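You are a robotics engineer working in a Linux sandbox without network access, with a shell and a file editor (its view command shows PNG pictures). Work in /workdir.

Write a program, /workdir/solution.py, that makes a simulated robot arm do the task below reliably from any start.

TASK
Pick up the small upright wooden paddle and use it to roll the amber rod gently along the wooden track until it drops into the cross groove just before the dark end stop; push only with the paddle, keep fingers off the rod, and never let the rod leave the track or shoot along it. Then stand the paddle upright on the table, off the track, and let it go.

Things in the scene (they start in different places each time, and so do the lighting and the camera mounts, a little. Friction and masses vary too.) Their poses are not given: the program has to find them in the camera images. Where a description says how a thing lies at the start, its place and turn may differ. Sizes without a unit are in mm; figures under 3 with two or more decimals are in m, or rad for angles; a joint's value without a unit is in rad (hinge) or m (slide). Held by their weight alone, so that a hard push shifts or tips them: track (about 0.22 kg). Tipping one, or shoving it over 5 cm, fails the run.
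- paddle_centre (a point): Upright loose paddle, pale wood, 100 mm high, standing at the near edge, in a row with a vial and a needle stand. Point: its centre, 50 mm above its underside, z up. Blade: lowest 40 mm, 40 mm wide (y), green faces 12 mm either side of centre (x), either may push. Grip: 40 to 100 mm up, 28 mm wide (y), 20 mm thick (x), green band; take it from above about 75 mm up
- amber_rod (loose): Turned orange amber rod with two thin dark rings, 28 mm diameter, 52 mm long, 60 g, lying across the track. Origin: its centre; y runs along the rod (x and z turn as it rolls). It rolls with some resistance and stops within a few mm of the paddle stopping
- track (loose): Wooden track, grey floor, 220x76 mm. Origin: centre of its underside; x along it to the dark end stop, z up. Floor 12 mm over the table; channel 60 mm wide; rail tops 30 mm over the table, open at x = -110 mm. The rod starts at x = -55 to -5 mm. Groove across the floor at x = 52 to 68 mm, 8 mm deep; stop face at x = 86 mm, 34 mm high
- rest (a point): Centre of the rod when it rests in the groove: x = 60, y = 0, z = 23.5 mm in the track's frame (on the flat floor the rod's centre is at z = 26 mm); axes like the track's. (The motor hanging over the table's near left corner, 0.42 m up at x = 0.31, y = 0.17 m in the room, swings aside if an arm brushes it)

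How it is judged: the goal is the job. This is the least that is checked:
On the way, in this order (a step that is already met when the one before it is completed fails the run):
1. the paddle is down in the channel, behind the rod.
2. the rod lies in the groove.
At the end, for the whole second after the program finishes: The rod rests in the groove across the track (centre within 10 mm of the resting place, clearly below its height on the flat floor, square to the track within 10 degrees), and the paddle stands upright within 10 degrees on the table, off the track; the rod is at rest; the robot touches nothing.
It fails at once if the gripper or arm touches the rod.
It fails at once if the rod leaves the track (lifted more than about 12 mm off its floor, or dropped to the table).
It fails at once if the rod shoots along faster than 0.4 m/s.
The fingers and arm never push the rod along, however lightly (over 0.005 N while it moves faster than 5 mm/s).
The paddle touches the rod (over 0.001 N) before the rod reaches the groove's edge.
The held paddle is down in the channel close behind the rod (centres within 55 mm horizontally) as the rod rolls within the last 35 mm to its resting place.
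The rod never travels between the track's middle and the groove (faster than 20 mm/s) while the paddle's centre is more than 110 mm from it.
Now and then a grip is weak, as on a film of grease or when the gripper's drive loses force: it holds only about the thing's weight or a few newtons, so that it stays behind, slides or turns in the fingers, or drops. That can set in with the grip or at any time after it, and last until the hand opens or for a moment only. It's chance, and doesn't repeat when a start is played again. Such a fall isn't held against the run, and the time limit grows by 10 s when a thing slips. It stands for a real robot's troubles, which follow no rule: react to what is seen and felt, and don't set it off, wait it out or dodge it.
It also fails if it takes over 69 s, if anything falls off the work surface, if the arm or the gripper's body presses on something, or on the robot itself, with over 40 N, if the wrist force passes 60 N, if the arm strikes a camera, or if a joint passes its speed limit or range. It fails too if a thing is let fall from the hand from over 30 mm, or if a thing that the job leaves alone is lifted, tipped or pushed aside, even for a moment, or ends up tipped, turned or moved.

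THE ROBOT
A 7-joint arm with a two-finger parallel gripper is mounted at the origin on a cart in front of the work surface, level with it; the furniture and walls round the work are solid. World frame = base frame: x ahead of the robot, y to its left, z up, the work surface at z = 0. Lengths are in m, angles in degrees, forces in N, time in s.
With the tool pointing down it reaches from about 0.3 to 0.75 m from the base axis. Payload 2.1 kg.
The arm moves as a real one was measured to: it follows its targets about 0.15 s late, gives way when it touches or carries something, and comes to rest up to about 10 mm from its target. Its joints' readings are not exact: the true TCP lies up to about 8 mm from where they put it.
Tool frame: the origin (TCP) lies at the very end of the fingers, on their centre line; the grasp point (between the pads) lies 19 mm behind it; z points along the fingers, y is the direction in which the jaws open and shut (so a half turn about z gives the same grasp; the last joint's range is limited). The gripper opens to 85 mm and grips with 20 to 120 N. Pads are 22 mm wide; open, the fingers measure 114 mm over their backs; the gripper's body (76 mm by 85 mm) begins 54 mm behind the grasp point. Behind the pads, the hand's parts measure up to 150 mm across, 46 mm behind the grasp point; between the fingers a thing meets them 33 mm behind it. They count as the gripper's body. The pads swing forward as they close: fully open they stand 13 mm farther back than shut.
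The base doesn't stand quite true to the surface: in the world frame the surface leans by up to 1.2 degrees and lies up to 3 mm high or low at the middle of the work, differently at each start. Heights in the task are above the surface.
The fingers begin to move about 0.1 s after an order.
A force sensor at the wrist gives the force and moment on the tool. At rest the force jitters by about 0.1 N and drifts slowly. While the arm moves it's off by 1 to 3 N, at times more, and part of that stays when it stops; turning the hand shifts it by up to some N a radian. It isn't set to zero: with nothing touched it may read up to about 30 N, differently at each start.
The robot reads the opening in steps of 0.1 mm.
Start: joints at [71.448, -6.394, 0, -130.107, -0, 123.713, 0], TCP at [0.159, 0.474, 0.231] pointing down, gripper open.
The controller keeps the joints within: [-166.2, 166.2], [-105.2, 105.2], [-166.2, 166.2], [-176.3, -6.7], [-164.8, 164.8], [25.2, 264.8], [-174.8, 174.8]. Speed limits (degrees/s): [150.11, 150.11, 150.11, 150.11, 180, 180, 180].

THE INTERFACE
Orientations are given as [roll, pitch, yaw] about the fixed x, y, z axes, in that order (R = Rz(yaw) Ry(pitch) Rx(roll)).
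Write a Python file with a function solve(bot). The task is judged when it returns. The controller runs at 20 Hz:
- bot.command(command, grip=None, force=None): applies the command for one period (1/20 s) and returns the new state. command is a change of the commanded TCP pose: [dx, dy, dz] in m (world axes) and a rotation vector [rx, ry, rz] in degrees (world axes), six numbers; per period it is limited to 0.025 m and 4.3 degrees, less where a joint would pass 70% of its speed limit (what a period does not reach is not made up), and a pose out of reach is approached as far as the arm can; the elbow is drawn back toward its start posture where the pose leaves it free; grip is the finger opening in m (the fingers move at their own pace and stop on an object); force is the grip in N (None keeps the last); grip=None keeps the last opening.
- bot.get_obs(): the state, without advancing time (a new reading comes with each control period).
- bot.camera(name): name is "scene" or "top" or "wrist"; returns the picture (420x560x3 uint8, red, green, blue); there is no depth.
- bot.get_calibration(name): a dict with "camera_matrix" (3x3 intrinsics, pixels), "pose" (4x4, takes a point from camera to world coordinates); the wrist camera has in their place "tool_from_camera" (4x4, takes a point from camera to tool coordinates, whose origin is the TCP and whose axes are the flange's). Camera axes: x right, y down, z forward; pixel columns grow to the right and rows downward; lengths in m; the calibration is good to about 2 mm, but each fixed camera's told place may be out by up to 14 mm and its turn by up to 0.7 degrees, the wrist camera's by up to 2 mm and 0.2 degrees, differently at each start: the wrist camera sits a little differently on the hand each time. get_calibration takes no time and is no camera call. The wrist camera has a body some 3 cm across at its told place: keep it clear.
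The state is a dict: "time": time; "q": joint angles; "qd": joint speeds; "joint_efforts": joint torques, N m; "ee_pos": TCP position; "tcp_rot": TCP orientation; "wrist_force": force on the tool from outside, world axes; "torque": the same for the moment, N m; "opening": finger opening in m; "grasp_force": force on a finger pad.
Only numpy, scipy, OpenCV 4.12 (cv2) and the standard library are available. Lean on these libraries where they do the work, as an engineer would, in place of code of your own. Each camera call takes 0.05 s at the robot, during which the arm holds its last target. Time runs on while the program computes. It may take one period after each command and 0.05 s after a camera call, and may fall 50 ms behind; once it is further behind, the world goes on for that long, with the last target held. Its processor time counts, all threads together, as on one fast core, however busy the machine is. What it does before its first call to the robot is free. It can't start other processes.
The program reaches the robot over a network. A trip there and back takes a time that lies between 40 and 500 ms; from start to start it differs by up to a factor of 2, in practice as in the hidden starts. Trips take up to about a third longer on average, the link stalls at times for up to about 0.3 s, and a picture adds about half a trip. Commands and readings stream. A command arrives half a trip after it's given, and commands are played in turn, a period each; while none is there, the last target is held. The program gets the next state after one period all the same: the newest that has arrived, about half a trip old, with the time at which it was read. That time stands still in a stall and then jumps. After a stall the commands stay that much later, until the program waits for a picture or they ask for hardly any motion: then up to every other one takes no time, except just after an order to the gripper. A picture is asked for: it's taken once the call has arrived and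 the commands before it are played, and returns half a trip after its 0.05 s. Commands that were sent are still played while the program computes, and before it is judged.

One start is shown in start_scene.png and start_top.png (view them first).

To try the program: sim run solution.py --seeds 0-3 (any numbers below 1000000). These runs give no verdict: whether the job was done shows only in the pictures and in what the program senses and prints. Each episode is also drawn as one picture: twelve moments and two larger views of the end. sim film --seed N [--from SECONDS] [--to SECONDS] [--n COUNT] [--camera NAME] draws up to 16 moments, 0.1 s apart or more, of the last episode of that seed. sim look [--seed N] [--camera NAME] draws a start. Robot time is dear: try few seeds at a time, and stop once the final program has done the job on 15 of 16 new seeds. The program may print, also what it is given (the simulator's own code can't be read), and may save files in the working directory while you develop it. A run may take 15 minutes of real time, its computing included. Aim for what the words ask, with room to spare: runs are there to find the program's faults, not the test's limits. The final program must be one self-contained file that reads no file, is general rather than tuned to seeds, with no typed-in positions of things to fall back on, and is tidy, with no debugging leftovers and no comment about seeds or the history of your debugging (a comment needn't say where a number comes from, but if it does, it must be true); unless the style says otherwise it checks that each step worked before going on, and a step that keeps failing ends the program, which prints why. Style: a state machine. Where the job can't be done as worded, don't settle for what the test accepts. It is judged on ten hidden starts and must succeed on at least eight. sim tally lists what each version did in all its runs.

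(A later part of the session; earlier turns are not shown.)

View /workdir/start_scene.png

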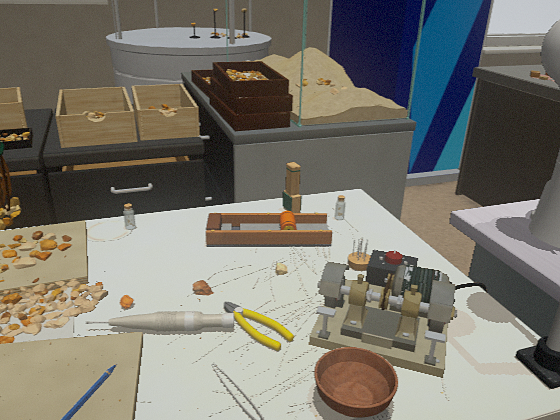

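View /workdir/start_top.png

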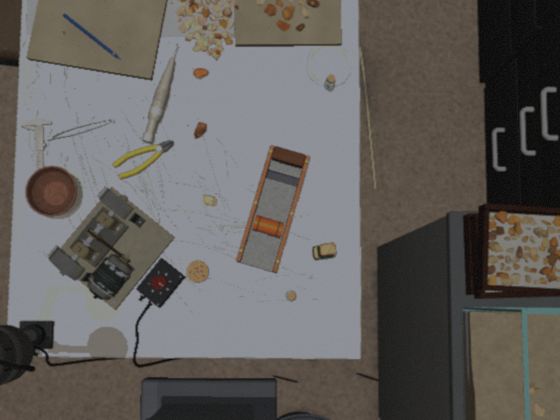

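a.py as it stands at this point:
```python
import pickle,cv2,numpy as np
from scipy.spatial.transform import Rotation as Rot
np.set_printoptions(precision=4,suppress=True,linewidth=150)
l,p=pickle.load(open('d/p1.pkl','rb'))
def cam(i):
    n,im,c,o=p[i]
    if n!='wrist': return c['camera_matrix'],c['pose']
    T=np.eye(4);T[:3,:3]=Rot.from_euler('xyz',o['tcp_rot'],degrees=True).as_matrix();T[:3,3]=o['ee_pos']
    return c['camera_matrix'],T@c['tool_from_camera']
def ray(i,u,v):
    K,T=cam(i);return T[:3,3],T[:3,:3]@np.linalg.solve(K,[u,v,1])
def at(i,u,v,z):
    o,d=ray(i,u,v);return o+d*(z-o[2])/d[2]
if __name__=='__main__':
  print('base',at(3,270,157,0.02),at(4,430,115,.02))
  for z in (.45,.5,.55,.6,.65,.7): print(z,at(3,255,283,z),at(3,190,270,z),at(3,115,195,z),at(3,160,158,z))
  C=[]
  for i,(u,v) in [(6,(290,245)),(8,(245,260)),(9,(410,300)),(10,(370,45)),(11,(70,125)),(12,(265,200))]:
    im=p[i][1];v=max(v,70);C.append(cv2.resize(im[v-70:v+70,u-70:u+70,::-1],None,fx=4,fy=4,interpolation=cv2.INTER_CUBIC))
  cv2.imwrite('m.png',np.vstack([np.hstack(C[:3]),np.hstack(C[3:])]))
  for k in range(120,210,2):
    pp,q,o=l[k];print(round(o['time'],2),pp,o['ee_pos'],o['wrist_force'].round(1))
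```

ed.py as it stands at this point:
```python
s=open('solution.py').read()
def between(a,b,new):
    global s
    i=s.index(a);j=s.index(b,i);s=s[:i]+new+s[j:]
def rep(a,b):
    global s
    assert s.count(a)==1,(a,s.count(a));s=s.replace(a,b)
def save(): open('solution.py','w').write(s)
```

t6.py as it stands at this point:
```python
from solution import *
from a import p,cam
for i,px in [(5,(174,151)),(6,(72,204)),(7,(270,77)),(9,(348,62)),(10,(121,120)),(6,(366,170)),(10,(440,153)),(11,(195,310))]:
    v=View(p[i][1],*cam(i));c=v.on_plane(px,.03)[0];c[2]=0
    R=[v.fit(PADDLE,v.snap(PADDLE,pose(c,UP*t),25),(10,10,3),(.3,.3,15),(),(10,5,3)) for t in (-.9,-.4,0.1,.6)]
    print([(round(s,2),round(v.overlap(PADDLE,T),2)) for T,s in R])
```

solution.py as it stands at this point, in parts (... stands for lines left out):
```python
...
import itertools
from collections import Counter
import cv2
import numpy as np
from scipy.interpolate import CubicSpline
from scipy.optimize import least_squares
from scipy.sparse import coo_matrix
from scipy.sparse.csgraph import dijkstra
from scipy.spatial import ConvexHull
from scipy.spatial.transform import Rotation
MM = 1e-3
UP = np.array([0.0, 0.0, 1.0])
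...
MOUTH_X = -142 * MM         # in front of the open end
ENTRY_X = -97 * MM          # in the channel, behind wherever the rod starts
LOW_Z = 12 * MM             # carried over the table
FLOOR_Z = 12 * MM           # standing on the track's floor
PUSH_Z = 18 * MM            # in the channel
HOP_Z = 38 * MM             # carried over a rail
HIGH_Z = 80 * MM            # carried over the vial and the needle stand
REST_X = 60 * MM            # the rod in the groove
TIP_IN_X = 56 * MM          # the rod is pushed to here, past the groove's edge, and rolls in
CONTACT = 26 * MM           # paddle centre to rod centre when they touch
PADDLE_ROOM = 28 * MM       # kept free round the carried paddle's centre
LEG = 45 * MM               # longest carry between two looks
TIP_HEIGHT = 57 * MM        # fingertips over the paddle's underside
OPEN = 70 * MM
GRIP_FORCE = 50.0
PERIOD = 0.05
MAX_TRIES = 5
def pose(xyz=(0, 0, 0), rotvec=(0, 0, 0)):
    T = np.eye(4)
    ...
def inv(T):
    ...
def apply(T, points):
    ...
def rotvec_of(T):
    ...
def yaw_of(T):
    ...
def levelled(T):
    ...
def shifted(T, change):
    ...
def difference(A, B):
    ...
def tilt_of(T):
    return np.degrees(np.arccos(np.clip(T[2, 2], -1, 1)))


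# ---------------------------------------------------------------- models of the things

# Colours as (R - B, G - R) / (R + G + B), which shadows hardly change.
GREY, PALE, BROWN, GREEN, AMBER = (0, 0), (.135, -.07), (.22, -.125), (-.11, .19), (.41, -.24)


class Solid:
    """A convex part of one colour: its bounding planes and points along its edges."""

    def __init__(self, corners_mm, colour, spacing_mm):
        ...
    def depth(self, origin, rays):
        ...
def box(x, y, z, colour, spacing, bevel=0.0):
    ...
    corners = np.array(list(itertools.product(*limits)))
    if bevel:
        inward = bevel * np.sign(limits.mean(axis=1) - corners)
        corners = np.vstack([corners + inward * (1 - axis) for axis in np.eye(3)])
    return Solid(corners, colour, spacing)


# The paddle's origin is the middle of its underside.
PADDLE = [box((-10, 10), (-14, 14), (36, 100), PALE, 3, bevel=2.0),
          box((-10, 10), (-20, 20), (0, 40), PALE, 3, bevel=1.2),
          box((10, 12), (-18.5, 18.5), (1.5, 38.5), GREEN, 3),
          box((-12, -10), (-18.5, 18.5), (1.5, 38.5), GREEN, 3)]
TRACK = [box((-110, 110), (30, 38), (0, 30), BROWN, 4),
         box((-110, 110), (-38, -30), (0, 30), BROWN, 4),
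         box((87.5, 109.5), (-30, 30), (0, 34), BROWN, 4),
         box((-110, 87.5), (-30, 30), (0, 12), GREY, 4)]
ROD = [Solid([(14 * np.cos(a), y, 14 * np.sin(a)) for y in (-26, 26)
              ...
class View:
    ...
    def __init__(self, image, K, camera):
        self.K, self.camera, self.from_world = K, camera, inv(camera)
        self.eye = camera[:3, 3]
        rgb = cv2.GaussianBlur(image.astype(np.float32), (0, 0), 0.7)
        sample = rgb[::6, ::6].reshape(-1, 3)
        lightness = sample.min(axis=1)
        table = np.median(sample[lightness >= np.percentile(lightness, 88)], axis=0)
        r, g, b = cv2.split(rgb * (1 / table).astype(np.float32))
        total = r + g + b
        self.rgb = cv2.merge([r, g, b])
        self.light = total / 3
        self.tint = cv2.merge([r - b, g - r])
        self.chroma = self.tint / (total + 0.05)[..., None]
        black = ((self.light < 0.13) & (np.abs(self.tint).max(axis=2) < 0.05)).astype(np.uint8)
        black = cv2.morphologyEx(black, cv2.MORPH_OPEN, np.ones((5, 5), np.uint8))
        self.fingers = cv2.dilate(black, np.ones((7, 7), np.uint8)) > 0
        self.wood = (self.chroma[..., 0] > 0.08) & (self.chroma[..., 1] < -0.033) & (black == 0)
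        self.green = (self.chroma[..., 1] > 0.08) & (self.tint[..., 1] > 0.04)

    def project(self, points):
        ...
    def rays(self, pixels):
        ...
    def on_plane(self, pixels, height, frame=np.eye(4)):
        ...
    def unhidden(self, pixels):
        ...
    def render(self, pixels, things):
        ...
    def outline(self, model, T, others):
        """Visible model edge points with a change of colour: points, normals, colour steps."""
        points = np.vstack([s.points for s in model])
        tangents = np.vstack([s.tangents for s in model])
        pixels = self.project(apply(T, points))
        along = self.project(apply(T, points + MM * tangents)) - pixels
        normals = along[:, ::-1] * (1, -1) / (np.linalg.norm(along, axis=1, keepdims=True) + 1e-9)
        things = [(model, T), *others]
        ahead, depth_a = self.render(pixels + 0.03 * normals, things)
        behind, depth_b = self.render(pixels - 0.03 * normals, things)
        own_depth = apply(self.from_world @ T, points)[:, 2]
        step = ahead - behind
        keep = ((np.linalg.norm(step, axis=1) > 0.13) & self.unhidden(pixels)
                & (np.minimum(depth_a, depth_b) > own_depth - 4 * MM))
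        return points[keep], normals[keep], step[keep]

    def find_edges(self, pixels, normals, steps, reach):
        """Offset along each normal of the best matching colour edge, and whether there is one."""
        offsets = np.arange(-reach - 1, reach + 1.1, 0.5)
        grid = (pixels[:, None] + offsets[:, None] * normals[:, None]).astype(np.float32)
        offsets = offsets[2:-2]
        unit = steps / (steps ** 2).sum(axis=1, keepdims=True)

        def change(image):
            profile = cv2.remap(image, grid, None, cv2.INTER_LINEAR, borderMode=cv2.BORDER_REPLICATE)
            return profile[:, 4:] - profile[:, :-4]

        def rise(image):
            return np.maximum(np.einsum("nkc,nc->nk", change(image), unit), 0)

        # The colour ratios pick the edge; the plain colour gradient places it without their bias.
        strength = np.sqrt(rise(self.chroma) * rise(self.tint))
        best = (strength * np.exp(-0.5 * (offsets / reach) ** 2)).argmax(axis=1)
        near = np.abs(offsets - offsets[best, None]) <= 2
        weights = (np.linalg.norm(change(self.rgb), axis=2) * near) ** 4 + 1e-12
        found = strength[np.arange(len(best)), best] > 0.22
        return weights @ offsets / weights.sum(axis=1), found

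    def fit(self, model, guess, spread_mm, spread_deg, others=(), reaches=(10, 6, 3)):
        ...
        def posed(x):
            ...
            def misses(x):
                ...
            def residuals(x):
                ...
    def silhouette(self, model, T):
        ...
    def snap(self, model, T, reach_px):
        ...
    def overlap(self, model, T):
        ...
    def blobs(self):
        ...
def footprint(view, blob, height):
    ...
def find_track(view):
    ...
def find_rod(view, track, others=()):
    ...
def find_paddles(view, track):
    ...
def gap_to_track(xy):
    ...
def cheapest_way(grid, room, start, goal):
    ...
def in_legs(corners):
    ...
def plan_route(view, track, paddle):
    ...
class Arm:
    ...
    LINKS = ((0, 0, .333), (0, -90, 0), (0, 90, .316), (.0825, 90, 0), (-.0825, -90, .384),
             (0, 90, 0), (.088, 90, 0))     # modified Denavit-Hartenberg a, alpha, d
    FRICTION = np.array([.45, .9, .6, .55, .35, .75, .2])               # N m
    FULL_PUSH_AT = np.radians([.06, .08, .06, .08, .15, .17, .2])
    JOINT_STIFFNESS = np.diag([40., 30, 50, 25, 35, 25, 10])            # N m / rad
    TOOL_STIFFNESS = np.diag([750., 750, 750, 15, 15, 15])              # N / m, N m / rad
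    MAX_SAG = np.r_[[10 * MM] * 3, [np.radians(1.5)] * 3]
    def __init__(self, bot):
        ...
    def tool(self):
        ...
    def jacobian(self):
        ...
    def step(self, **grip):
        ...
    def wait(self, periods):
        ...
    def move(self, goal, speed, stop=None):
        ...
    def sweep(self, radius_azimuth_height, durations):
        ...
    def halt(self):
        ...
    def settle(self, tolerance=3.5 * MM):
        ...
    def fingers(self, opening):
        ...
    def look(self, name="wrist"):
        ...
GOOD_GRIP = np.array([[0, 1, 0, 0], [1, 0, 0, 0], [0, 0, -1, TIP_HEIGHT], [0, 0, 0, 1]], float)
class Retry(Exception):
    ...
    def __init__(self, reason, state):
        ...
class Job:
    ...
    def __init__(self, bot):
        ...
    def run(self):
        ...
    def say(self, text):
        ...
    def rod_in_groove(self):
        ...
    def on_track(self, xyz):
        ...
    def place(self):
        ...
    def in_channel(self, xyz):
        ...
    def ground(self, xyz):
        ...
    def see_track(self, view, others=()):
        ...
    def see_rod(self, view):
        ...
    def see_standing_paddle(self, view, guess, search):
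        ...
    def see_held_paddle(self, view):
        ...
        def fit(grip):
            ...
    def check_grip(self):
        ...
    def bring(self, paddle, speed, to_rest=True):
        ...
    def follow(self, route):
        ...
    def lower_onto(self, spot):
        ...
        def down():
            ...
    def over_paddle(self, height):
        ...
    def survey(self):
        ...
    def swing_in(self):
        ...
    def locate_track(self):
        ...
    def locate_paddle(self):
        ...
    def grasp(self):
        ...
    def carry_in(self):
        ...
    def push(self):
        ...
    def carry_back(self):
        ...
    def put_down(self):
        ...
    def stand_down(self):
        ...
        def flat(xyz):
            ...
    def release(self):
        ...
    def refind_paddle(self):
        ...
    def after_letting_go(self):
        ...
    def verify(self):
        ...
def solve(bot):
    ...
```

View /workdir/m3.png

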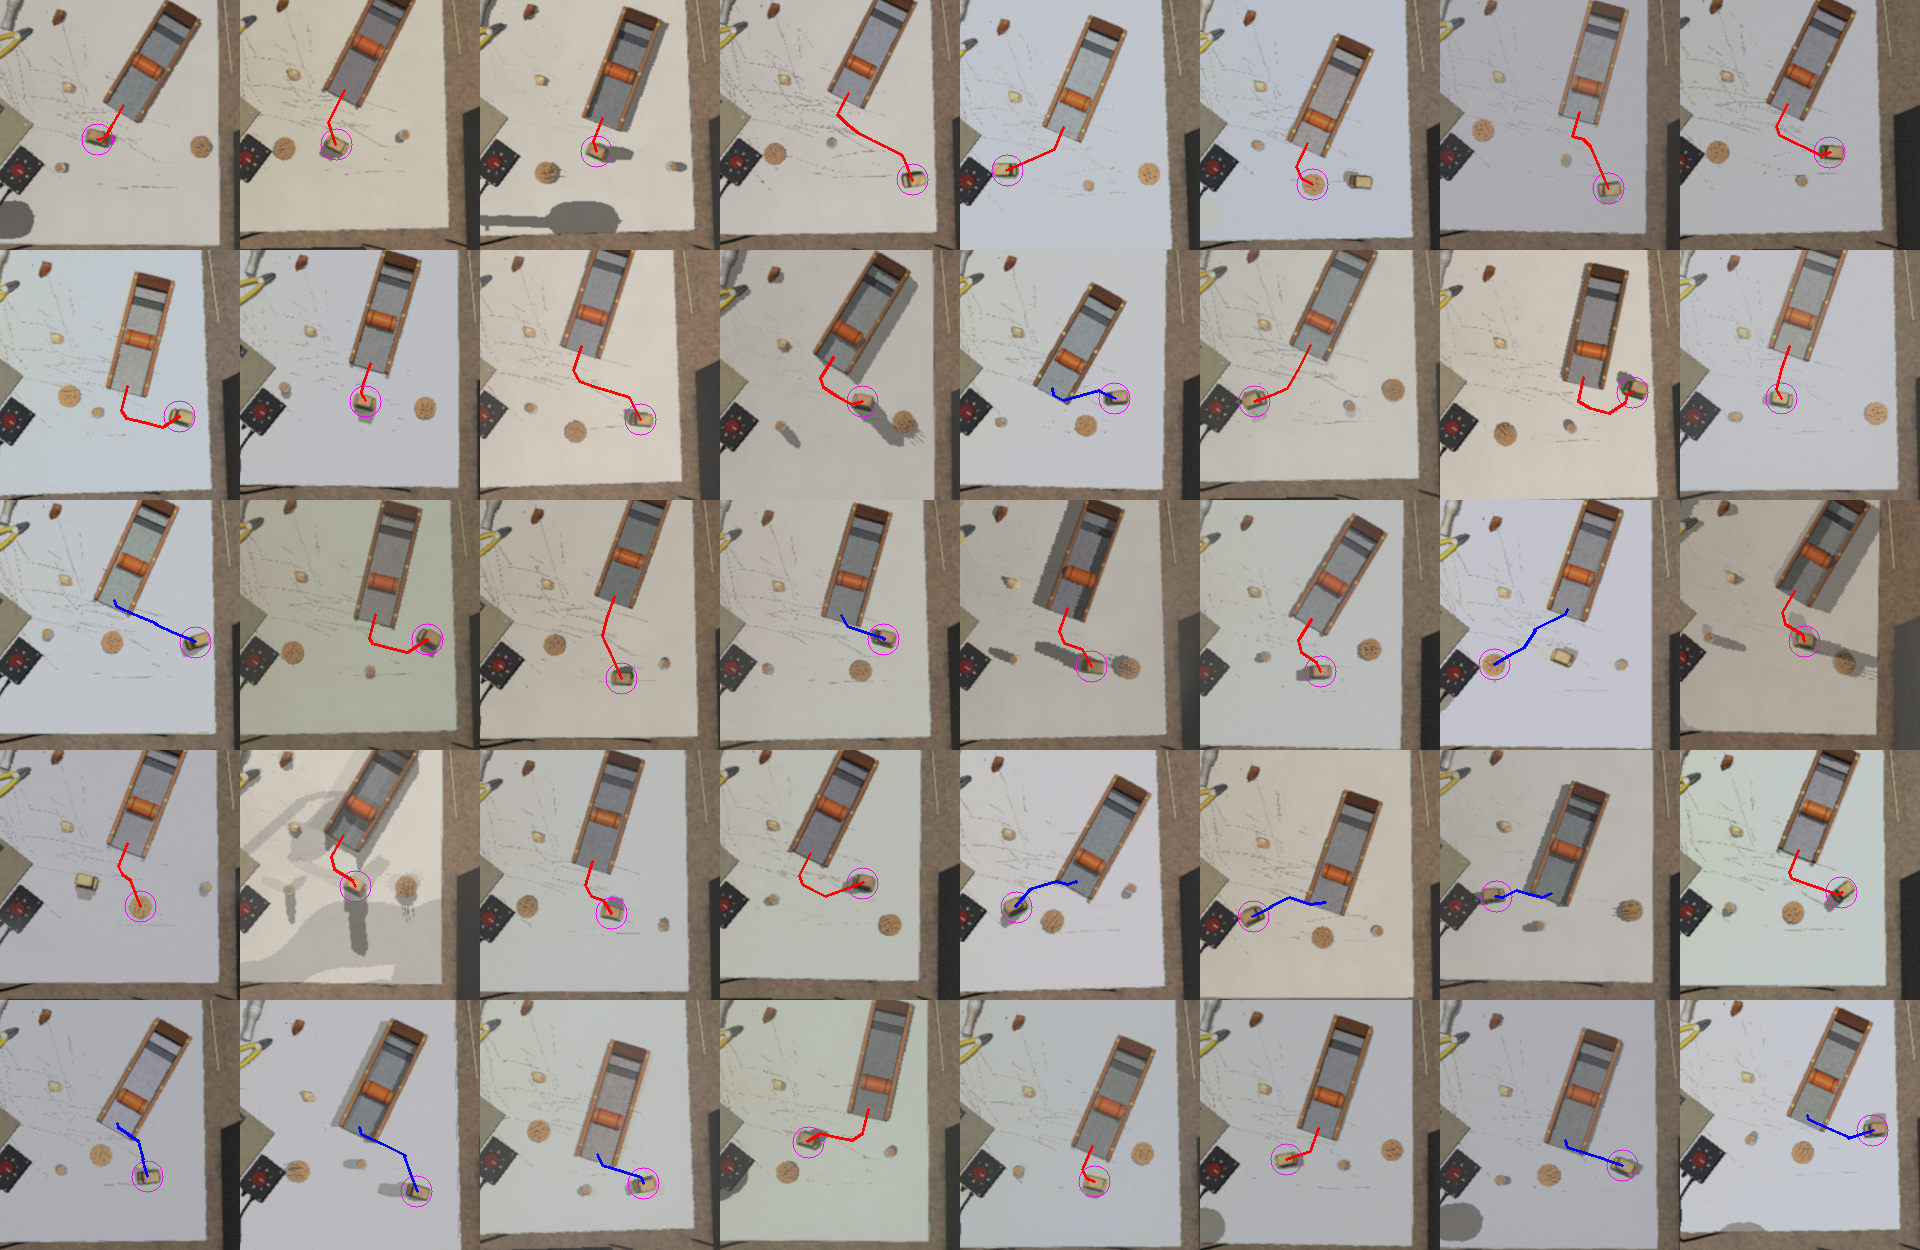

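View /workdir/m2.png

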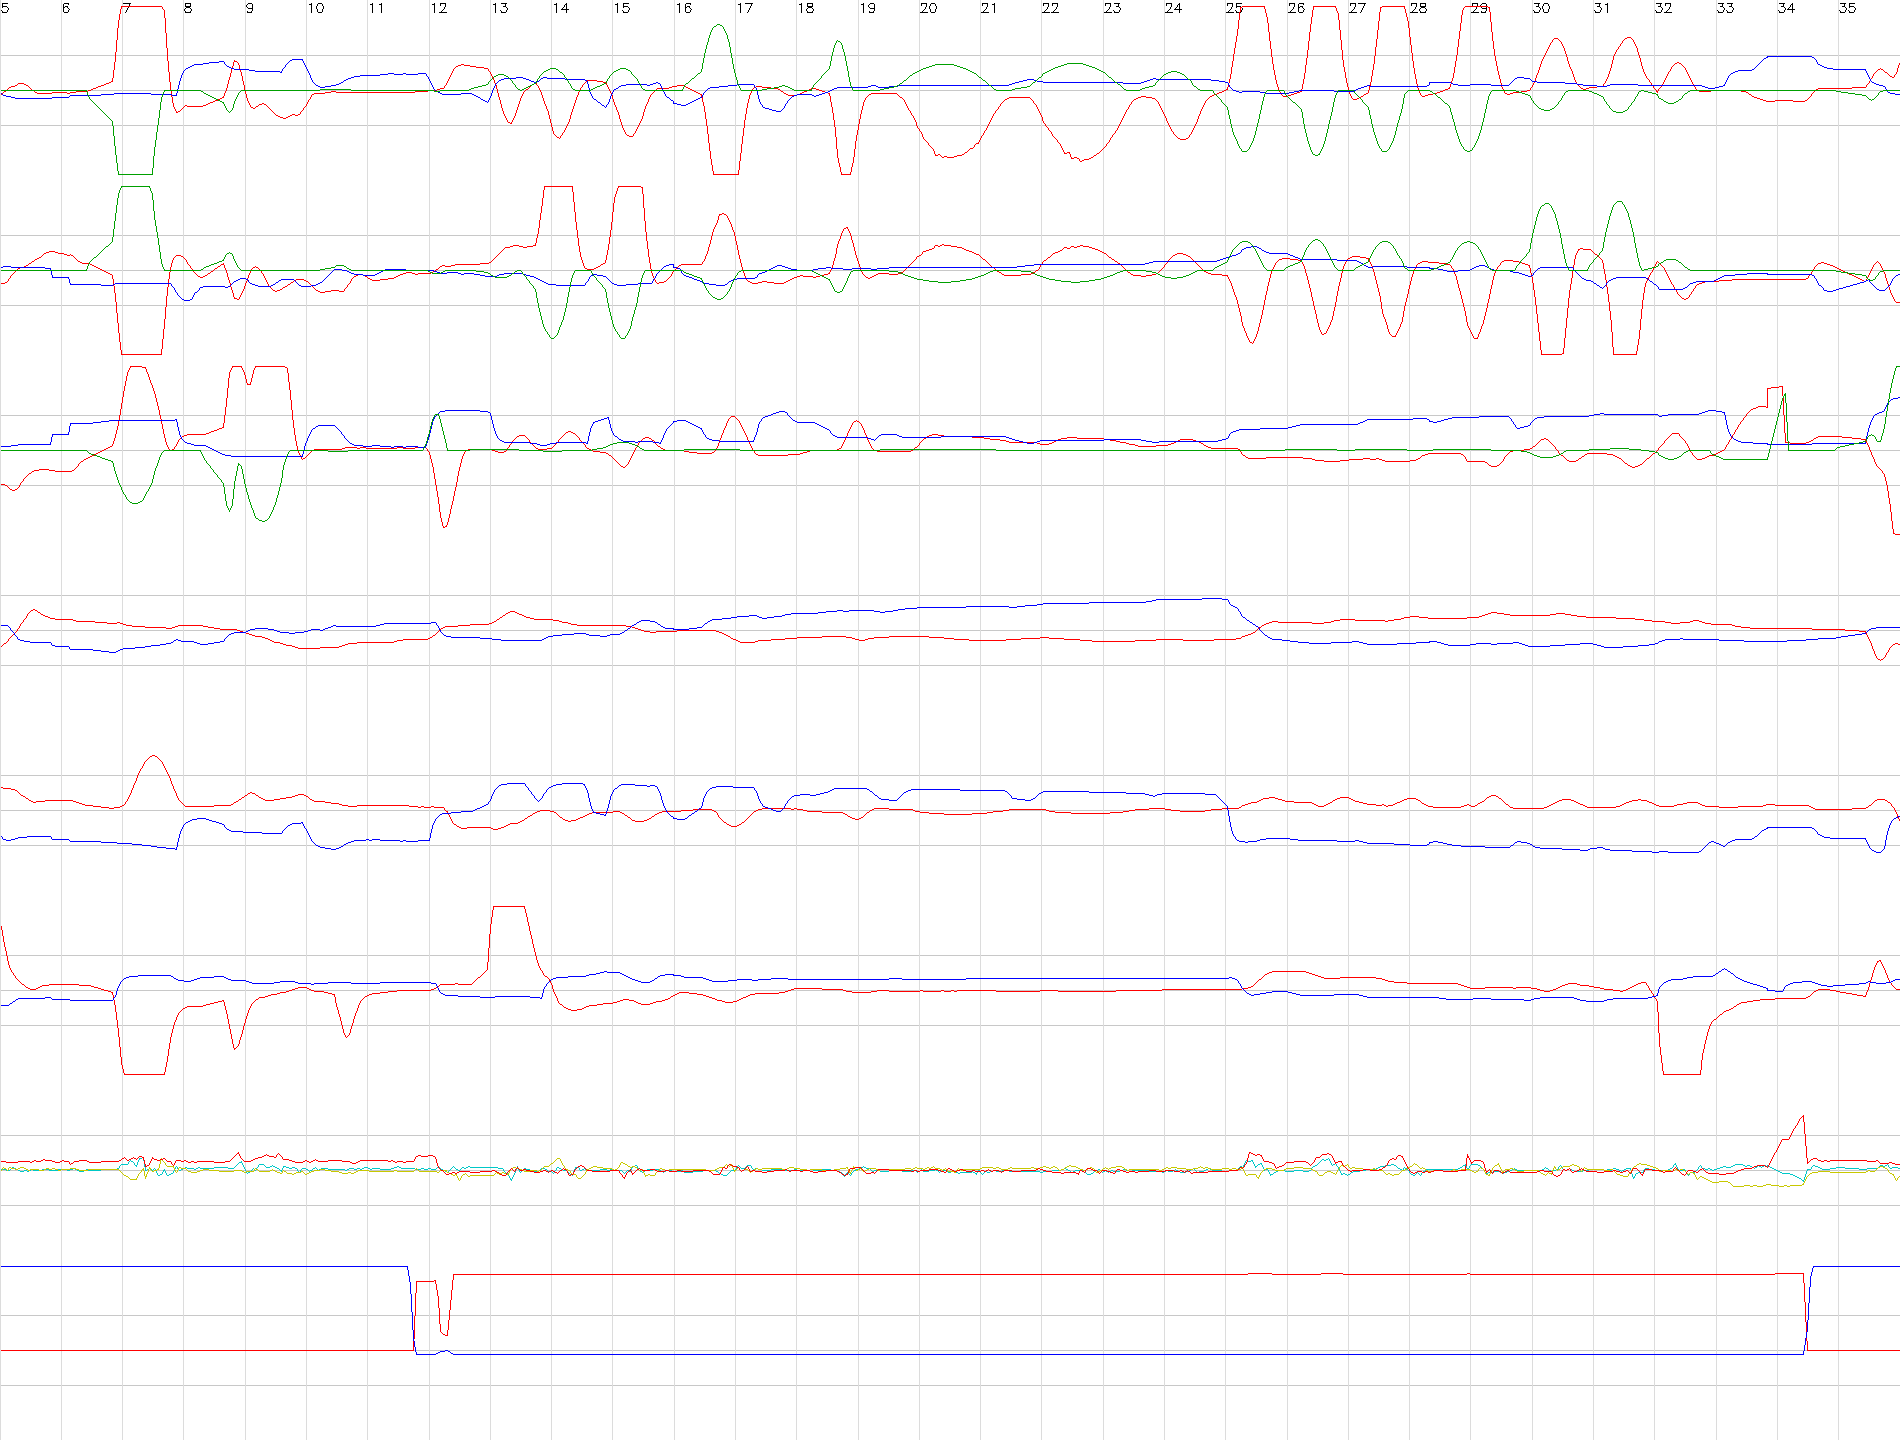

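```bash
cd /workdir; cat > t9.py <<'E'
import pickle,sys
from solution import *
np.set_printoptions(precision=3,suppress=True,linewidth=200)
O=[]
for f,i in eval(sys.argv[1]):
    L=pickle.load(open(f'd/{f}.pkl','rb'));tr=L['looks'][1]['fits'][0][1]
    r=L['looks'][i];v=View(r['im'],r['K'],r['cam']);P=[f for f in r['fits'] if f[0]=='P'][0][1]
    pts,n,st=v.outline(PADDLE,P,[(TRACK,tr)]);px=v.project(apply(P,pts));off,f=v.find_edges(px,n,st,3)
    o=cv2.resize(cv2.convertScaleAbs(r['im'][...,::-1],alpha=1.5),None,fx=5,fy=5,interpolation=cv2.INTER_CUBIC)
    for a,b,k,d in zip(px,px+off[:,None]*n,f,off):
        cv2.circle(o,tuple((a*5+2).astype(int).tolist()),2,(0,0,255) if not k else (0,255,0) if abs(d)<1.5 else (0,255,255),-1)
    O.append(o[190*5:380*5,200*5:295*5]);u,w=v.project(apply(P,[0,0,.1])).astype(int);print(v.chroma[w,u],v.light[w,u])
cv2.imwrite('m.png',np.vstack([np.hstack(O[:4]),np.hstack(O[4:])]))
E
python3 t9.py "[('r_5209',4),('r_5209',5),('r_5209',6),('r_5209',11),('r_21619',4),('r_21619',5),('r_21619',14),('r_19209',19)]"
cat > t10.py <<'E'
from solution import *
from a import cam
import os
np.set_printoptions(precision=2,suppress=True,linewidth=200)
fs=[f'pics/look_{i}.png' for i in list(range(1,7))+list(range(9,45))]
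for f in [f for f in fs if os.path.exists(f)][:40]:
    v=View(cv2.imread(f)[...,::-1].copy(),*cam(0));tr,s=find_track(v);o=[]
    for T in find_paddles(v,tr)[:2]:
        u,w=v.project(apply(T,[0,0,.1])).astype(int);o.append(v.chroma[w-2:w+3,u-2:u+3].mean((0,1)))
    u,w=v.project(apply(tr,[.098,0,.034])).astype(int);o.append(v.chroma[w-1:w+2,u-1:u+2].mean((0,1)))
    u,w=v.project(apply(tr,[.025,0,.012])).astype(int);o.append(v.chroma[w-1:w+2,u-1:u+2].mean((0,1)))
    m=v.silhouette(TRACK,tr)>0
    u,w=v.project(apply(tr,[[x,y,.03] for x in np.arange(-.08,.08,.01) for y in(-.034,.034)])).round().astype(int).T
    c=v.chroma[cv2.dilate(m.astype(np.uint8),np.ones((31,31)))>0][:,0]
    print(*o,'rail',np.median(v.chroma[w,u],axis=0),'rod',np.sort(c)[-120].round(2))
E
python3 t10.py
```

View /workdir/m.png

```text
[ 0.152 -0.069] 0.42314282
[ 0.16  -0.069] 0.416137
[ 0.149 -0.065] 0.4952961
[ 0.152 -0.069] 0.42481527
[ 0.134 -0.06 ] 0.42389846
[ 0.143 -0.062] 0.41247246
[ 0.135 -0.058] 0.4048648
[ 0.173 -0.078] 0.5057711
[ 0.13 -0.07] [ 0.14 -0.07] [ 0.2  -0.13] [-0.04  0.02] rail [ 0.2  -0.12] rod 0.37
[ 0.14 -0.06] [ 0.14 -0.07] [ 0.18 -0.13] [-0.03  0.  ] rail [ 0.21 -0.13] rod 0.37
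[ 0.14 -0.07] [ 0.15 -0.08] [ 0.2  -0.14] [-0.03  0.01] rail [ 0.2  -0.11] rod 0.37
[ 0.13 -0.06] [ 0.15 -0.08] [ 0.19 -0.13] [-0.04  0.01] rail [ 0.19 -0.11] rod 0.37
[ 0.14 -0.04] [ 0.18 -0.09] [ 0.23 -0.16] [0.   0.01] rail [ 0.24 -0.14] rod 0.4
[ 0.2  -0.09] [ 0.15 -0.05] [ 0.25 -0.16] [ 0.03 -0.01] rail [ 0.25 -0.14] rod 0.4
[ 0.12 -0.04] [ 0.16 -0.08] [ 0.13 -0.09] [-0.    0.01] rail [ 0.18 -0.1 ] rod 0.28
[ 0.14 -0.05] [ 0.18 -0.09] [ 0.24 -0.16] [-0. -0.] rail [ 0.23 -0.14] rod 0.4
[ 0.16 -0.06] [ 0.2 -0.1] [ 0.27 -0.19] [ 0.03 -0.01] rail [ 0.26 -0.16] rod 0.4
[ 0.17 -0.08] [ 0.18 -0.09] [ 0.24 -0.17] [ 0.01 -0.  ] rail [ 0.24 -0.13] rod 0.39
[ 0.12 -0.06] [ 0.12 -0.06] [ 0.17 -0.12] [-0.03  0.01] rail [ 0.16 -0.1 ] rod 0.3
[ 0.14 -0.07] [ 0.14 -0.07] [ 0.19 -0.12] [-0.03  0.02] rail [ 0.2  -0.11] rod 0.38
[ 0.16 -0.07] [ 0.18 -0.09] [ 0.22 -0.14] [-0.01  0.01] rail [ 0.22 -0.13] rod 0.39
[ 0.13 -0.06] [ 0.12 -0.06] [ 0.13 -0.09] [-0.03  0.01] rail [ 0.16 -0.1 ] rod 0.28
[ 0.13 -0.06] [ 0.13 -0.07] [ 0.19 -0.12] [-0.02  0.01] rail [ 0.2  -0.12] rod 0.37
[ 0.11 -0.03] [ 0.15 -0.07] [ 0.14 -0.1 ] [0.01 0.  ] rail [ 0.19 -0.11] rod 0.29
[ 0.17 -0.07] [ 0.18 -0.09] [ 0.25 -0.16] [0.01 0.01] rail [ 0.24 -0.14] rod 0.4
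[ 0.14 -0.08] [ 0.14 -0.09] [ 0.13 -0.1 ] [-0.01 -0.01] rail [ 0.17 -0.11] rod 0.29
[ 0.12 -0.05] [ 0.15 -0.08] [ 0.2  -0.13] [-0.03  0.01] rail [ 0.2  -0.11] rod 0.37
[ 0.14 -0.08] [ 0.14 -0.08] [ 0.2  -0.15] [-0.03  0.01] rail [ 0.19 -0.12] rod 0.33
[ 0.13 -0.06] [ 0.1  -0.05] [ 0.18 -0.11] [-0.03  0.  ] rail [ 0.19 -0.12] rod 0.37
[ 0.14 -0.07] [ 0.16 -0.08] [ 0.12 -0.09] [-0.01  0.  ] rail [ 0.18 -0.11] rod 0.3
[ 0.2 -0.1] [ 0.14 -0.04] [ 0.26 -0.16] [ 0.02 -0.01] rail [ 0.24 -0.15] rod 0.4
[ 0.13 -0.05] [ 0.14 -0.07] [ 0.18 -0.13] [-0.03  0.01] rail [ 0.18 -0.1 ] rod 0.37
[ 0.17 -0.07] [ 0.11 -0.01] [ 0.24 -0.17] [-0. -0.] rail [ 0.23 -0.13] rod 0.38
[ 0.12 -0.06] [ 0.1  -0.05] [ 0.1  -0.07] [-0.03  0.01] rail [ 0.15 -0.09] rod 0.29
[ 0.14 -0.07] [ 0.16 -0.08] [ 0.13 -0.09] [-0.01  0.  ] rail [ 0.19 -0.11] rod 0.31
[ 0.15 -0.07] [ 0.16 -0.09] [ 0.22 -0.15] [-0.02 -0.01] rail [ 0.21 -0.13] rod 0.39
[ 0.15 -0.06] [ 0.17 -0.08] [ 0.22 -0.14] [-0.02  0.01] rail [ 0.22 -0.12] rod 0.39
[ 0.13 -0.07] [ 0.15 -0.08] [ 0.19 -0.13] [-0.03  0.01] rail [ 0.19 -0.11] rod 0.37
[ 0.13 -0.06] [ 0.15 -0.07] [ 0.17 -0.12] [-0.03  0.02] rail [ 0.19 -0.11] rod 0.33
[ 0.17 -0.08] [ 0.18 -0.1 ] [ 0.23 -0.15] [-0.   -0.01] rail [ 0.23 -0.14] rod 0.39
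[ 0.13 -0.04] [ 0.17 -0.08] [ 0.24 -0.15] [-0.01 -0.  ] rail [ 0.23 -0.13] rod 0.39
[ 0.15 -0.07] [ 0.17 -0.08] [ 0.21 -0.14] [-0.01  0.01] rail [ 0.23 -0.12] rod 0.39
[ 0.13 -0.06] [ 0.15 -0.08] [ 0.12 -0.09] [ 0.02 -0.02] rail [ 0.19 -0.12] rod 0.28
[ 0.12 -0.06] [ 0.13 -0.08] [ 0.11 -0.09] [-0.01 -0.  ] rail [ 0.18 -0.12] rod 0.27
[ 0.13 -0.04] [ 0.17 -0.09] [ 0.16 -0.12] [ 0.01 -0.  ] rail [ 0.21 -0.13] rod 0.32
[ 0.14 -0.05] [ 0.18 -0.09] [ 0.24 -0.15] [-0.01  0.01] rail [ 0.23 -0.12] rod 0.4
[ 0.14 -0.05] [ 0.16 -0.08] [ 0.15 -0.11] [ 0.01 -0.  ] rail [ 0.21 -0.13] rod 0.32
[ 0.17 -0.08] [ 0.19 -0.1 ] [ 0.25 -0.17] [0.02 0.  ] rail [ 0.24 -0.14] rod 0.4
```

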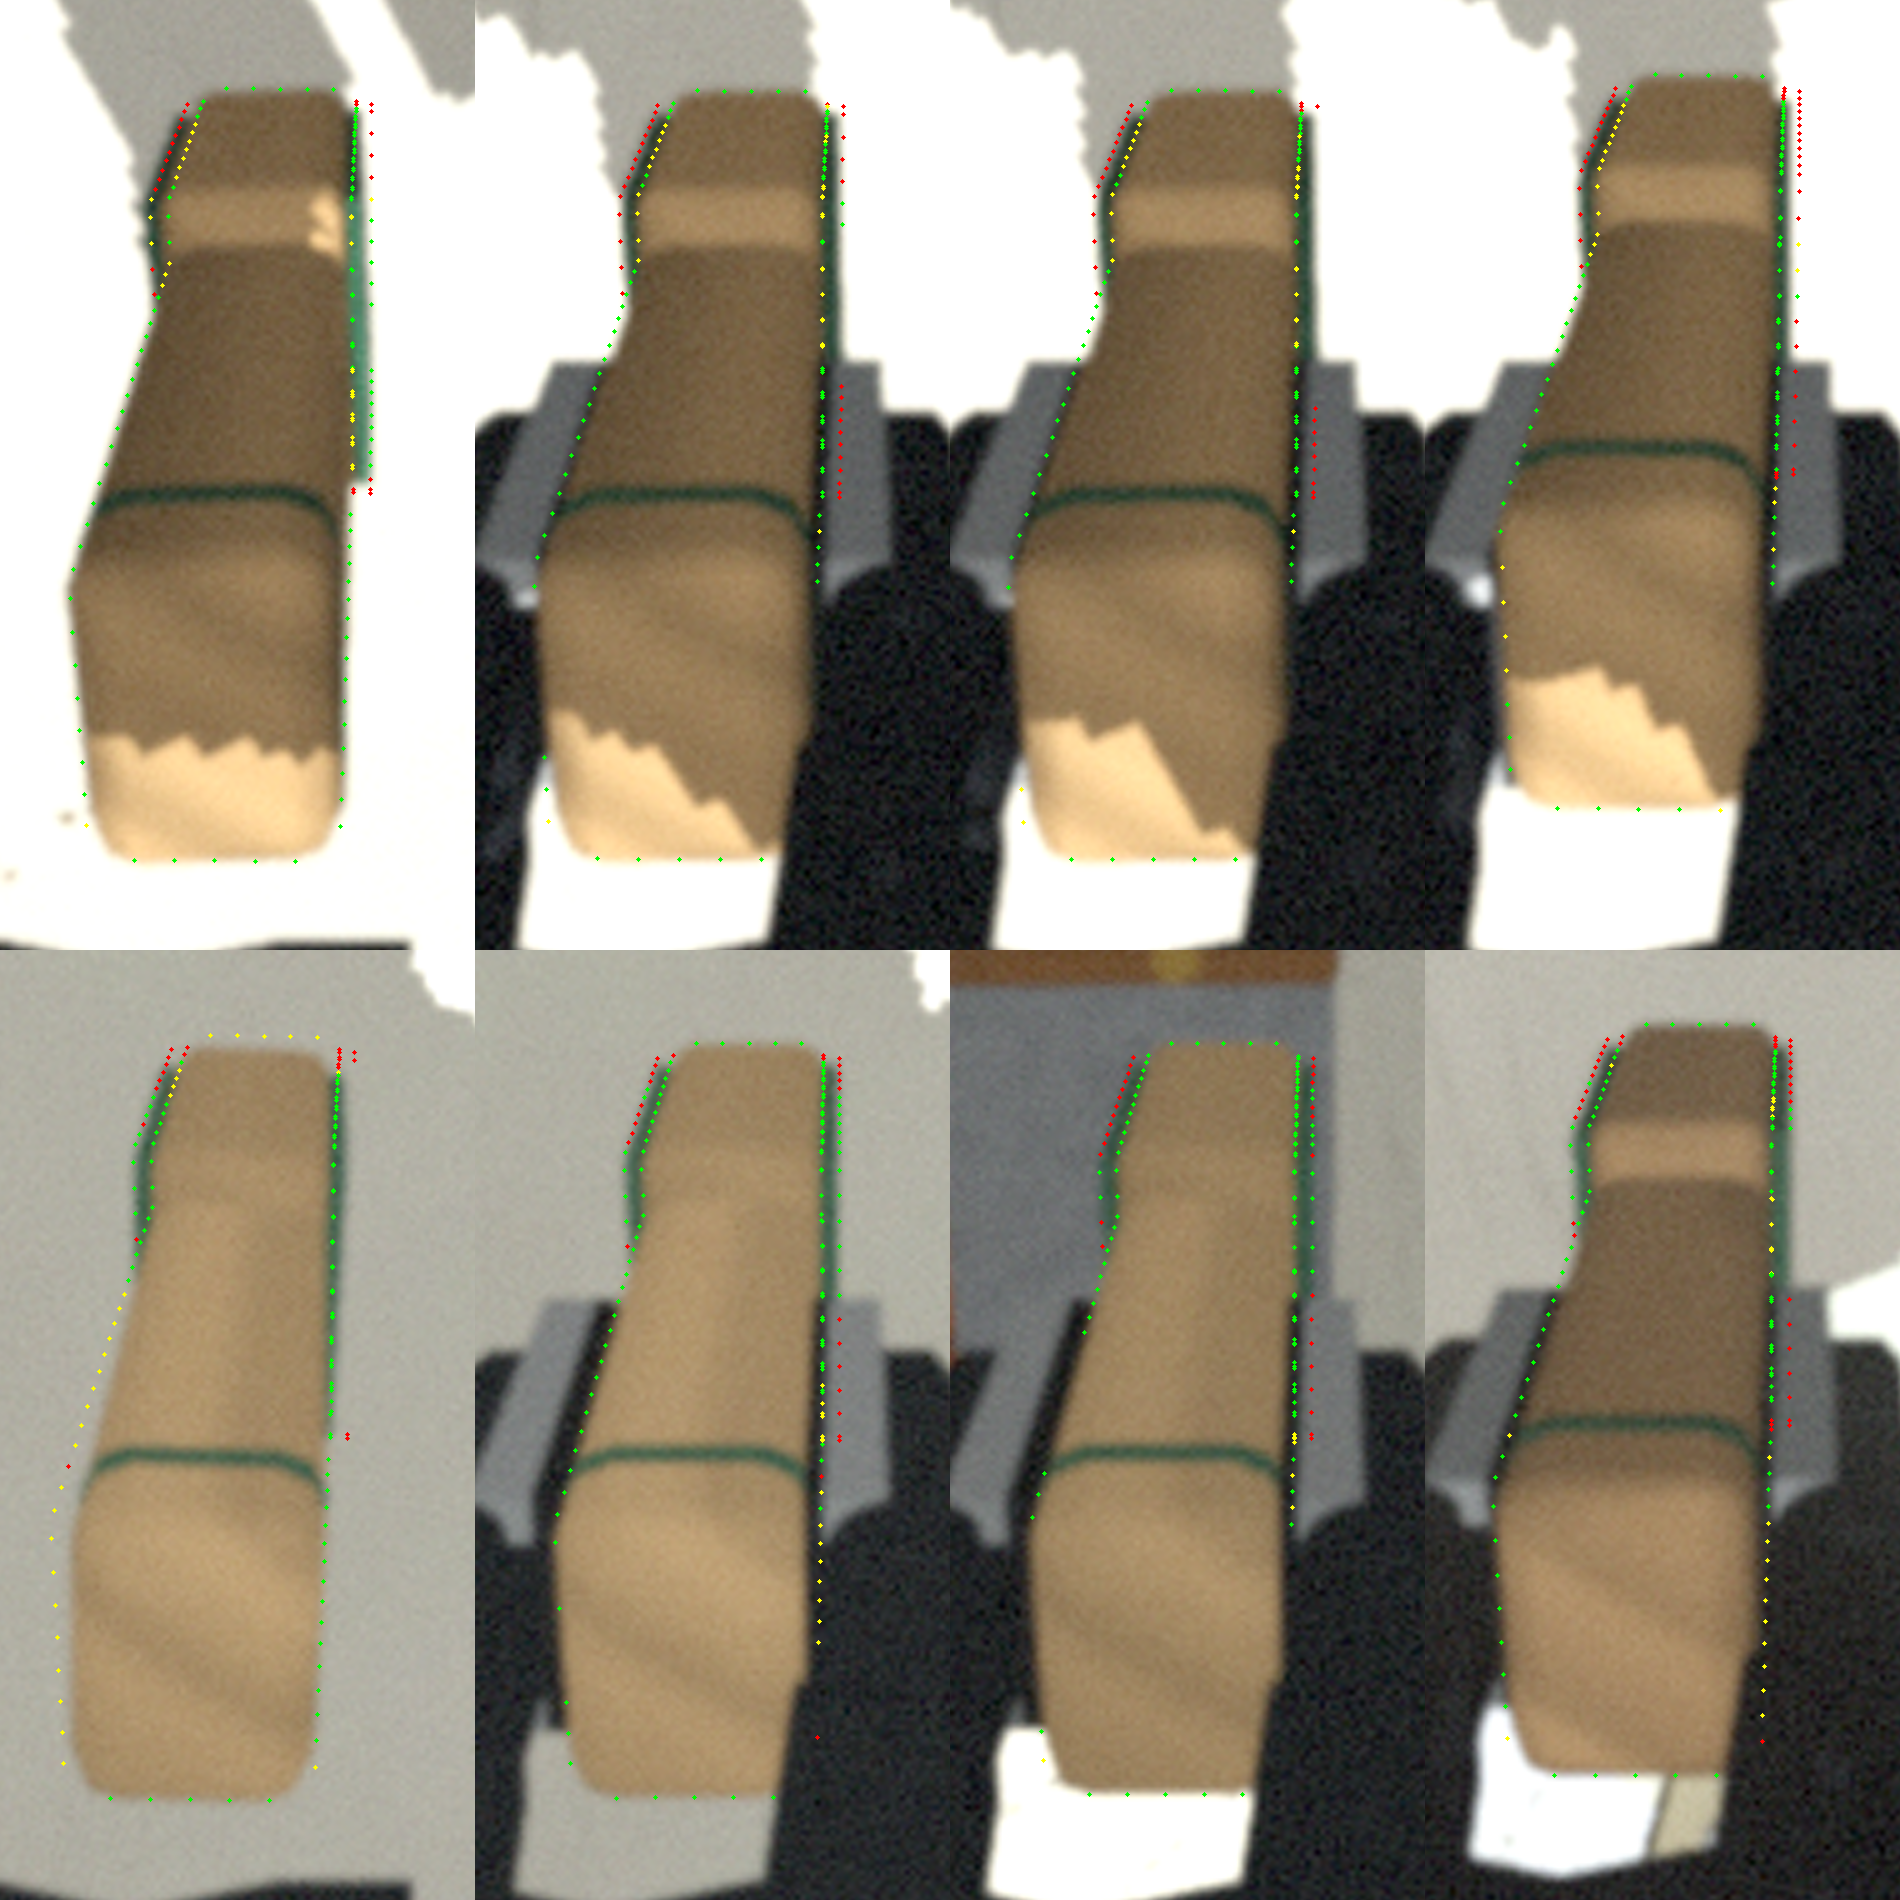

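```bash
cd /workdir; cp solution.py v1.py; python3 - <<'E'
from ed import *
between("# The paddle's origin","TRACK = [",'''# The paddle's origin is the middle of its underside. Its green faces are only ever seen edge-on,
# too thin to measure, so they merely hide what is behind them.
PADDLE = [box((-10, 10), (-14, 14), (36, 100), PALE, 2, bevel=2.2),
          box((-10, 10), (-20, 20), (0, 40), PALE, 2, bevel=1.2),
          box((-7, 7), (-14.1, 14.1), (BAND, BAND+3), GREEN, 2),
          box((10, 12), (-18, 18), (2, 38), GREY, 4),
          box((-12, -10), (-18, 18), (2, 38), GREY, 4)]
''')
rep("GREY, PALE, BROWN, GREEN, AMBER = (0, 0), (.135, -.07), (.22, -.125), (-.11, .19), (.41, -.24)","GREY, PALE, BROWN, GREEN, AMBER = (0, 0), (.14, -.065), (.22, -.125), (-.03, .09), (.41, -.24)\nimport os;BAND=float(os.environ.get('BAND',87))")
rep('''        return points[keep], normals[keep], step[keep]''','''        # Foreshortened edges are thinned out, so that they do not outvote the others.
        kept = np.flatnonzero(keep)
        cells = np.c_[np.round(pixels[kept] / 3), np.round(normals[kept] * step[kept, :1] * 6)]
        kept = kept[np.unique(cells, axis=0, return_index=True)[1]]
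        return points[kept], normals[kept], step[kept]''')
rep("(self.chroma[..., 0] > 0.08) & (self.chroma[..., 1] < -0.033)","(self.chroma[..., 0] > 0.075) & (self.chroma[..., 1] < 0)")
rep("0] > 0.32","0] > 0.27")
rep("""        weights = (np.linalg.norm(change(self.rgb), axis=2) * near) ** 4 + 1e-12""","""        weights = np.linalg.norm(change(self.rgb), axis=2) ** 3 * strength * near + 1e-12""")
save()
E
cat > t11.py <<'E'
import pickle,sys
from solution import *
np.set_printoptions(precision=1,suppress=True,linewidth=200)
for f in sys.argv[1:]:
    L=pickle.load(open(f'd/{f}.pkl','rb'));tr=L['looks'][1]['fits'][0][1];g0=None;rows=[];alts=[]
    def flush():
        if rows: print('   held',np.mean(rows,0),'sd',np.std(rows,0),'min',np.min(rows,0)[-1],'alt-prim max',max(alts)); rows.clear();alts.clear()
    for r in L['looks'][2:]:
        P=[f for f in r['fits'] if f[0]=='P']
        if not P: continue
        v=View(r['im'],r['K'],r['cam']);tool=r['tool']
        if r['state']['opening']>.03:
            flush();P=levelled(max(P,key=lambda f:f[2])[1])
            T,s=v.fit(PADDLE,P,(10,10,3),(.3,.3,15),[(TRACK,tr)],(10,5,3));T2,_=v.fit(PADDLE,P,(10,10,30),(.3,.3,15),[(TRACK,tr)],(10,5,3))
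            o=inv(tool@GOOD_GRIP)@T;g0=GOOD_GRIP@pose((0,*o[1:3,3]),(rotvec_of(o)[0],0,0));print(f,'stand',o[:3,3]*1e3,round(s,2),'z-track',round((T[2,3]-tr[2,3])*1e3,1),'free',round((T2[2,3]-tr[2,3])*1e3,1))
        else:
            fit=lambda g:v.fit(PADDLE,tool@g,(1,4,3),(4,1,1),[(TRACK,tr)],(10,5,3))
            T,s=fit(g0);o=inv(tool@GOOD_GRIP)@T;rows.append(np.r_[o[:3,3]*1e3,np.degrees(rotvec_of(o))[0],s*100])
            if len(rows)%4==1:
              pv=pose((0,0,.072));A=[fit(g0@pv@pose(-UP*d*MM,(np.radians(w),0,0))@inv(pv)) for d in(16,26) for w in(-10,0,10,20)]
              alts.append(round(max([a[1] for a in A if np.linalg.norm(difference(a[0],T)[:3])>.008]+[0])-s,2))
    flush()
E
for b in 86 87.5 89; do echo BAND $b; BAND=$b python3 t11.py s5 r_5209 r_21619 r_19209 > o$b.txt & done; wait; tail -n 40 o8*.txt; python3 t6.py | sed 's/np.float64//g'
```

```text
BAND 86
BAND 87.5
BAND 89
==> o86.txt <==
s5 stand [ -2.   -4.6 -77.7] 0.96 z-track -2.6 free -4.9
s5 stand [ 4.   4.  -2.9] 0.75 z-track -1.9 free -2.0
s5 stand [ 1.5 -1.7 -2.1] 0.8 z-track -1.4 free -1.6
   held [-0.5 -2.6 -2.7 -1.6 87.4] sd [0.1 0.3 0.3 0.2 3.2] min 81.31868131868131 alt-prim max -0.31
s5 stand [-5.4 -0.5 -3.9] 0.77 z-track -0.2 free 0.2
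r_5209 stand [  4.2   0.4 -77.1] 0.86 z-track -2.1 free -3.8
r_5209 stand [-1.1  6.5  0.6] 0.87 z-track -0.8 free -0.9
r_5209 stand [-1.   1.9 -0.5] 0.87 z-track -0.9 free -1.1
   held [-0.1  2.  -1.5 -0.6 77.7] sd [0.  0.  0.  0.  1.3] min 76.59574468085107 alt-prim max -0.25
r_5209 stand [ -4.3   0.6 -24. ] 0.82 z-track -2.6 free -3.7
r_5209 stand [ 2.2  3.9 -1.1] 0.82 z-track -1.2 free -1.4
r_5209 stand [ 1.7  0.  -0.6] 0.81 z-track -1.2 free -1.4
   held [-0.6  0.2 -2.1  0.7 77.9] sd [0.2 0.2 0.8 0.1 3. ] min 73.68421052631578 alt-prim max -0.1
r_5209 stand [-2.2  0.9 -4.8] 0.93 z-track -1.4 free -1.5
r_21619 stand [ -3.   -5.4 -76.6] 0.8 z-track -1.1 free -4.8
r_21619 stand [ 3.9  5.8 -4.4] 0.74 z-track -4.1 free -6.1
r_21619 stand [ 1.8  4.1 -4.1] 0.73 z-track -4.3 free -6.4
   held [-0.   3.7 -6.  -1.3 81.1] sd [0.1 0.2 0.7 0.5 6.4] min 70.0 alt-prim max -0.1
r_21619 stand [-1.9  3.5 -4.4] 0.72 z-track -4.4 free -7.1
r_19209 stand [ -4.5   4.4 -75.8] 0.95 z-track 1.3 free 0.7
r_19209 stand [ 0.4  5.4 -0.7] 0.85 z-track 0.9 free 0.8
r_19209 stand [0.3 1.6 0.3] 0.79 z-track 1.7 free 1.5
   held [-0.2  0.2 -2.5  0.  81. ] sd [0.  0.1 0.4 0.4 4.7] min 73.45132743362832 alt-prim max -0.03
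r_19209 stand [-2.4  0.6 -2.8] 0.84 z-track 2.1 free 1.5

==> o87.5.txt <==
s5 stand [ -2.1  -5.1 -77.2] 0.95 z-track -2.1 free -4.4
s5 stand [ 4.   4.  -2.9] 0.81 z-track -1.9 free -2.0
s5 stand [ 1.4 -2.  -2. ] 0.81 z-track -1.3 free -1.4
   held [-0.5 -2.8 -1.7 -0.8 89. ] sd [0.1 0.3 0.2 0.2 3.2] min 81.91489361702128 alt-prim max -0.34
s5 stand [-5.3 -0.5 -4.7] 0.83 z-track -1.0 free -1.1
r_5209 stand [  4.2   0.1 -76.8] 0.86 z-track -1.9 free -3.5
r_5209 stand [-1.1  6.5  0.7] 0.92 z-track -0.7 free -0.8
r_5209 stand [-1.   1.8 -0.5] 0.93 z-track -0.8 free -1.0
   held [-0.2  1.7 -0.2  0.2 82.8] sd [0.  0.  0.  0.  1.1] min 81.44329896907216 alt-prim max -0.28
r_5209 stand [ -4.3   0.6 -24.1] 0.82 z-track -2.6 free -3.7
r_5209 stand [ 2.1  3.8 -1.1] 0.86 z-track -1.2 free -1.2
r_5209 stand [ 1.7 -0.  -0.7] 0.87 z-track -1.2 free -1.3
   held [-0.7  0.5 -3.   1.1 86.5] sd [0.2 0.  0.1 0.  3.2] min 80.0 alt-prim max -0.26
r_5209 stand [-2.2  0.7 -4.6] 0.94 z-track -1.1 free -1.3
r_21619 stand [ -2.9  -5.3 -76.7] 0.83 z-track -1.1 free -4.9
r_21619 stand [ 3.9  5.9 -4.4] 0.76 z-track -4.2 free -7.1
r_21619 stand [ 1.9  4.3 -4.4] 0.77 z-track -4.6 free -7.2
   held [-0.   3.8 -6.5 -1.4 87. ] sd [0.1 0.1 0.2 0.1 4.8] min 77.41935483870968 alt-prim max -0.18
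r_21619 stand [-1.9  3.5 -4.4] 0.76 z-track -4.4 free -7.5
r_19209 stand [ -4.6   4.3 -75.7] 0.95 z-track 1.4 free 1.0
r_19209 stand [ 0.5  6.3 -1.4] 0.84 z-track 0.2 free -0.2
r_19209 stand [0.3 2.  0.1] 0.83 z-track 1.5 free 1.2
   held [-0.2  0.4 -3.6 -0.5 86.3] sd [0.  0.1 0.3 0.1 4.9] min 79.82456140350878 alt-prim max -0.01
r_19209 stand [-2.1  1.2 -3.4] 0.92 z-track 1.4 free 0.9

==> o89.txt <==
s5 stand [ -2.1  -5.4 -76.8] 0.95 z-track -1.7 free -4.6
s5 stand [ 3.9  3.8 -2.7] 0.72 z-track -1.7 free -1.8
s5 stand [ 1.4 -2.  -2. ] 0.74 z-track -1.3 free -1.5
   held [-0.4 -2.9 -1.  -0.2 89.7] sd [0.  0.3 0.5 0.2 2.6] min 85.41666666666666 alt-prim max -0.29
s5 stand [-5.3 -0.7 -4.8] 0.83 z-track -1.1 free -1.2
r_5209 stand [  4.2   0.2 -76.9] 0.84 z-track -1.9 free -3.7
r_5209 stand [-1.1  6.3  0.7] 0.91 z-track -0.7 free -0.9
r_5209 stand [-1.1  1.6 -0.4] 0.91 z-track -0.8 free -1.1
   held [-0.3  1.5  1.   1.  89.5] sd [0.1 0.  0.  0.  2.6] min 86.5979381443299 alt-prim max -0.39
r_5209 stand [ -4.3   0.6 -24.1] 0.82 z-track -2.6 free -3.7
r_5209 stand [ 2.1  3.5 -1.1] 0.88 z-track -1.2 free -1.3
r_5209 stand [ 1.7 -0.2 -0.7] 0.86 z-track -1.2 free -1.4
   held [-0.7  0.2 -1.7  1.8 91.1] sd [0.1 0.  0.1 0.  3.4] min 83.33333333333334 alt-prim max -0.3
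r_5209 stand [-2.2  0.7 -4.7] 0.85 z-track -1.2 free -1.3
r_21619 stand [ -2.9  -5.3 -76.7] 0.83 z-track -1.2 free -4.7
r_21619 stand [ 3.9  5.8 -4.3] 0.8 z-track -4.1 free -5.3
r_21619 stand [ 1.8  4.1 -4.1] 0.81 z-track -4.3 free -5.5
   held [-0.   3.6 -5.3 -0.5 86.2] sd [0.1 0.1 0.1 0.1 3. ] min 79.7752808988764 alt-prim max -0.1
r_21619 stand [-1.9  3.5 -4.5] 0.78 z-track -4.5 free -6.0
r_19209 stand [ -4.6   4.  -75.4] 0.93 z-track 1.7 free 1.7
r_19209 stand [ 0.5  5.2 -0.8] 0.9 z-track 0.9 free 0.9
r_19209 stand [0.3 1.5 0.1] 0.85 z-track 1.5 free 1.3
   held [-0.2  0.2 -2.5  0.2 86.5] sd [0.  0.1 0.3 0.1 5.4] min 78.37837837837837 alt-prim max -0.04
r_19209 stand [-2.4  0.5 -2.7] 0.91 z-track 2.2 free 2.1
[(0.34, (0.48)), (0.3, (0.48)), (0.2, (0.45)), (0.37, (0.45))]
[(0.11, (0.31)), (0.19, (0.28)), (0.15, (0.3)), (0.2, (0.3))]
[(0.33, (0.74)), (0.31, (0.69)), (0.31, (0.64)), (0.29, (0.71))]
[(0.27, (0.55)), (0.15, (0.47)), (0.15, (0.47)), (0.11, (0.47))]
[(0.17, (0.37)), (0.2, (0.33)), (0.16, (0.37)), (0.07, (0.31))]
[(0.06, (0.07)), (0.09, (0.1)), (0.07, (0.05)), (0.06, (0.05))]
[(0.07, (0.12)), (0.11, (0.14)), (0.08, (0.11)), (0.12, (0.11))]
[(0.16, (0.3)), (0.12, (0.29)), (0.16, (0.26)), (0.13, (0.25))]
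```

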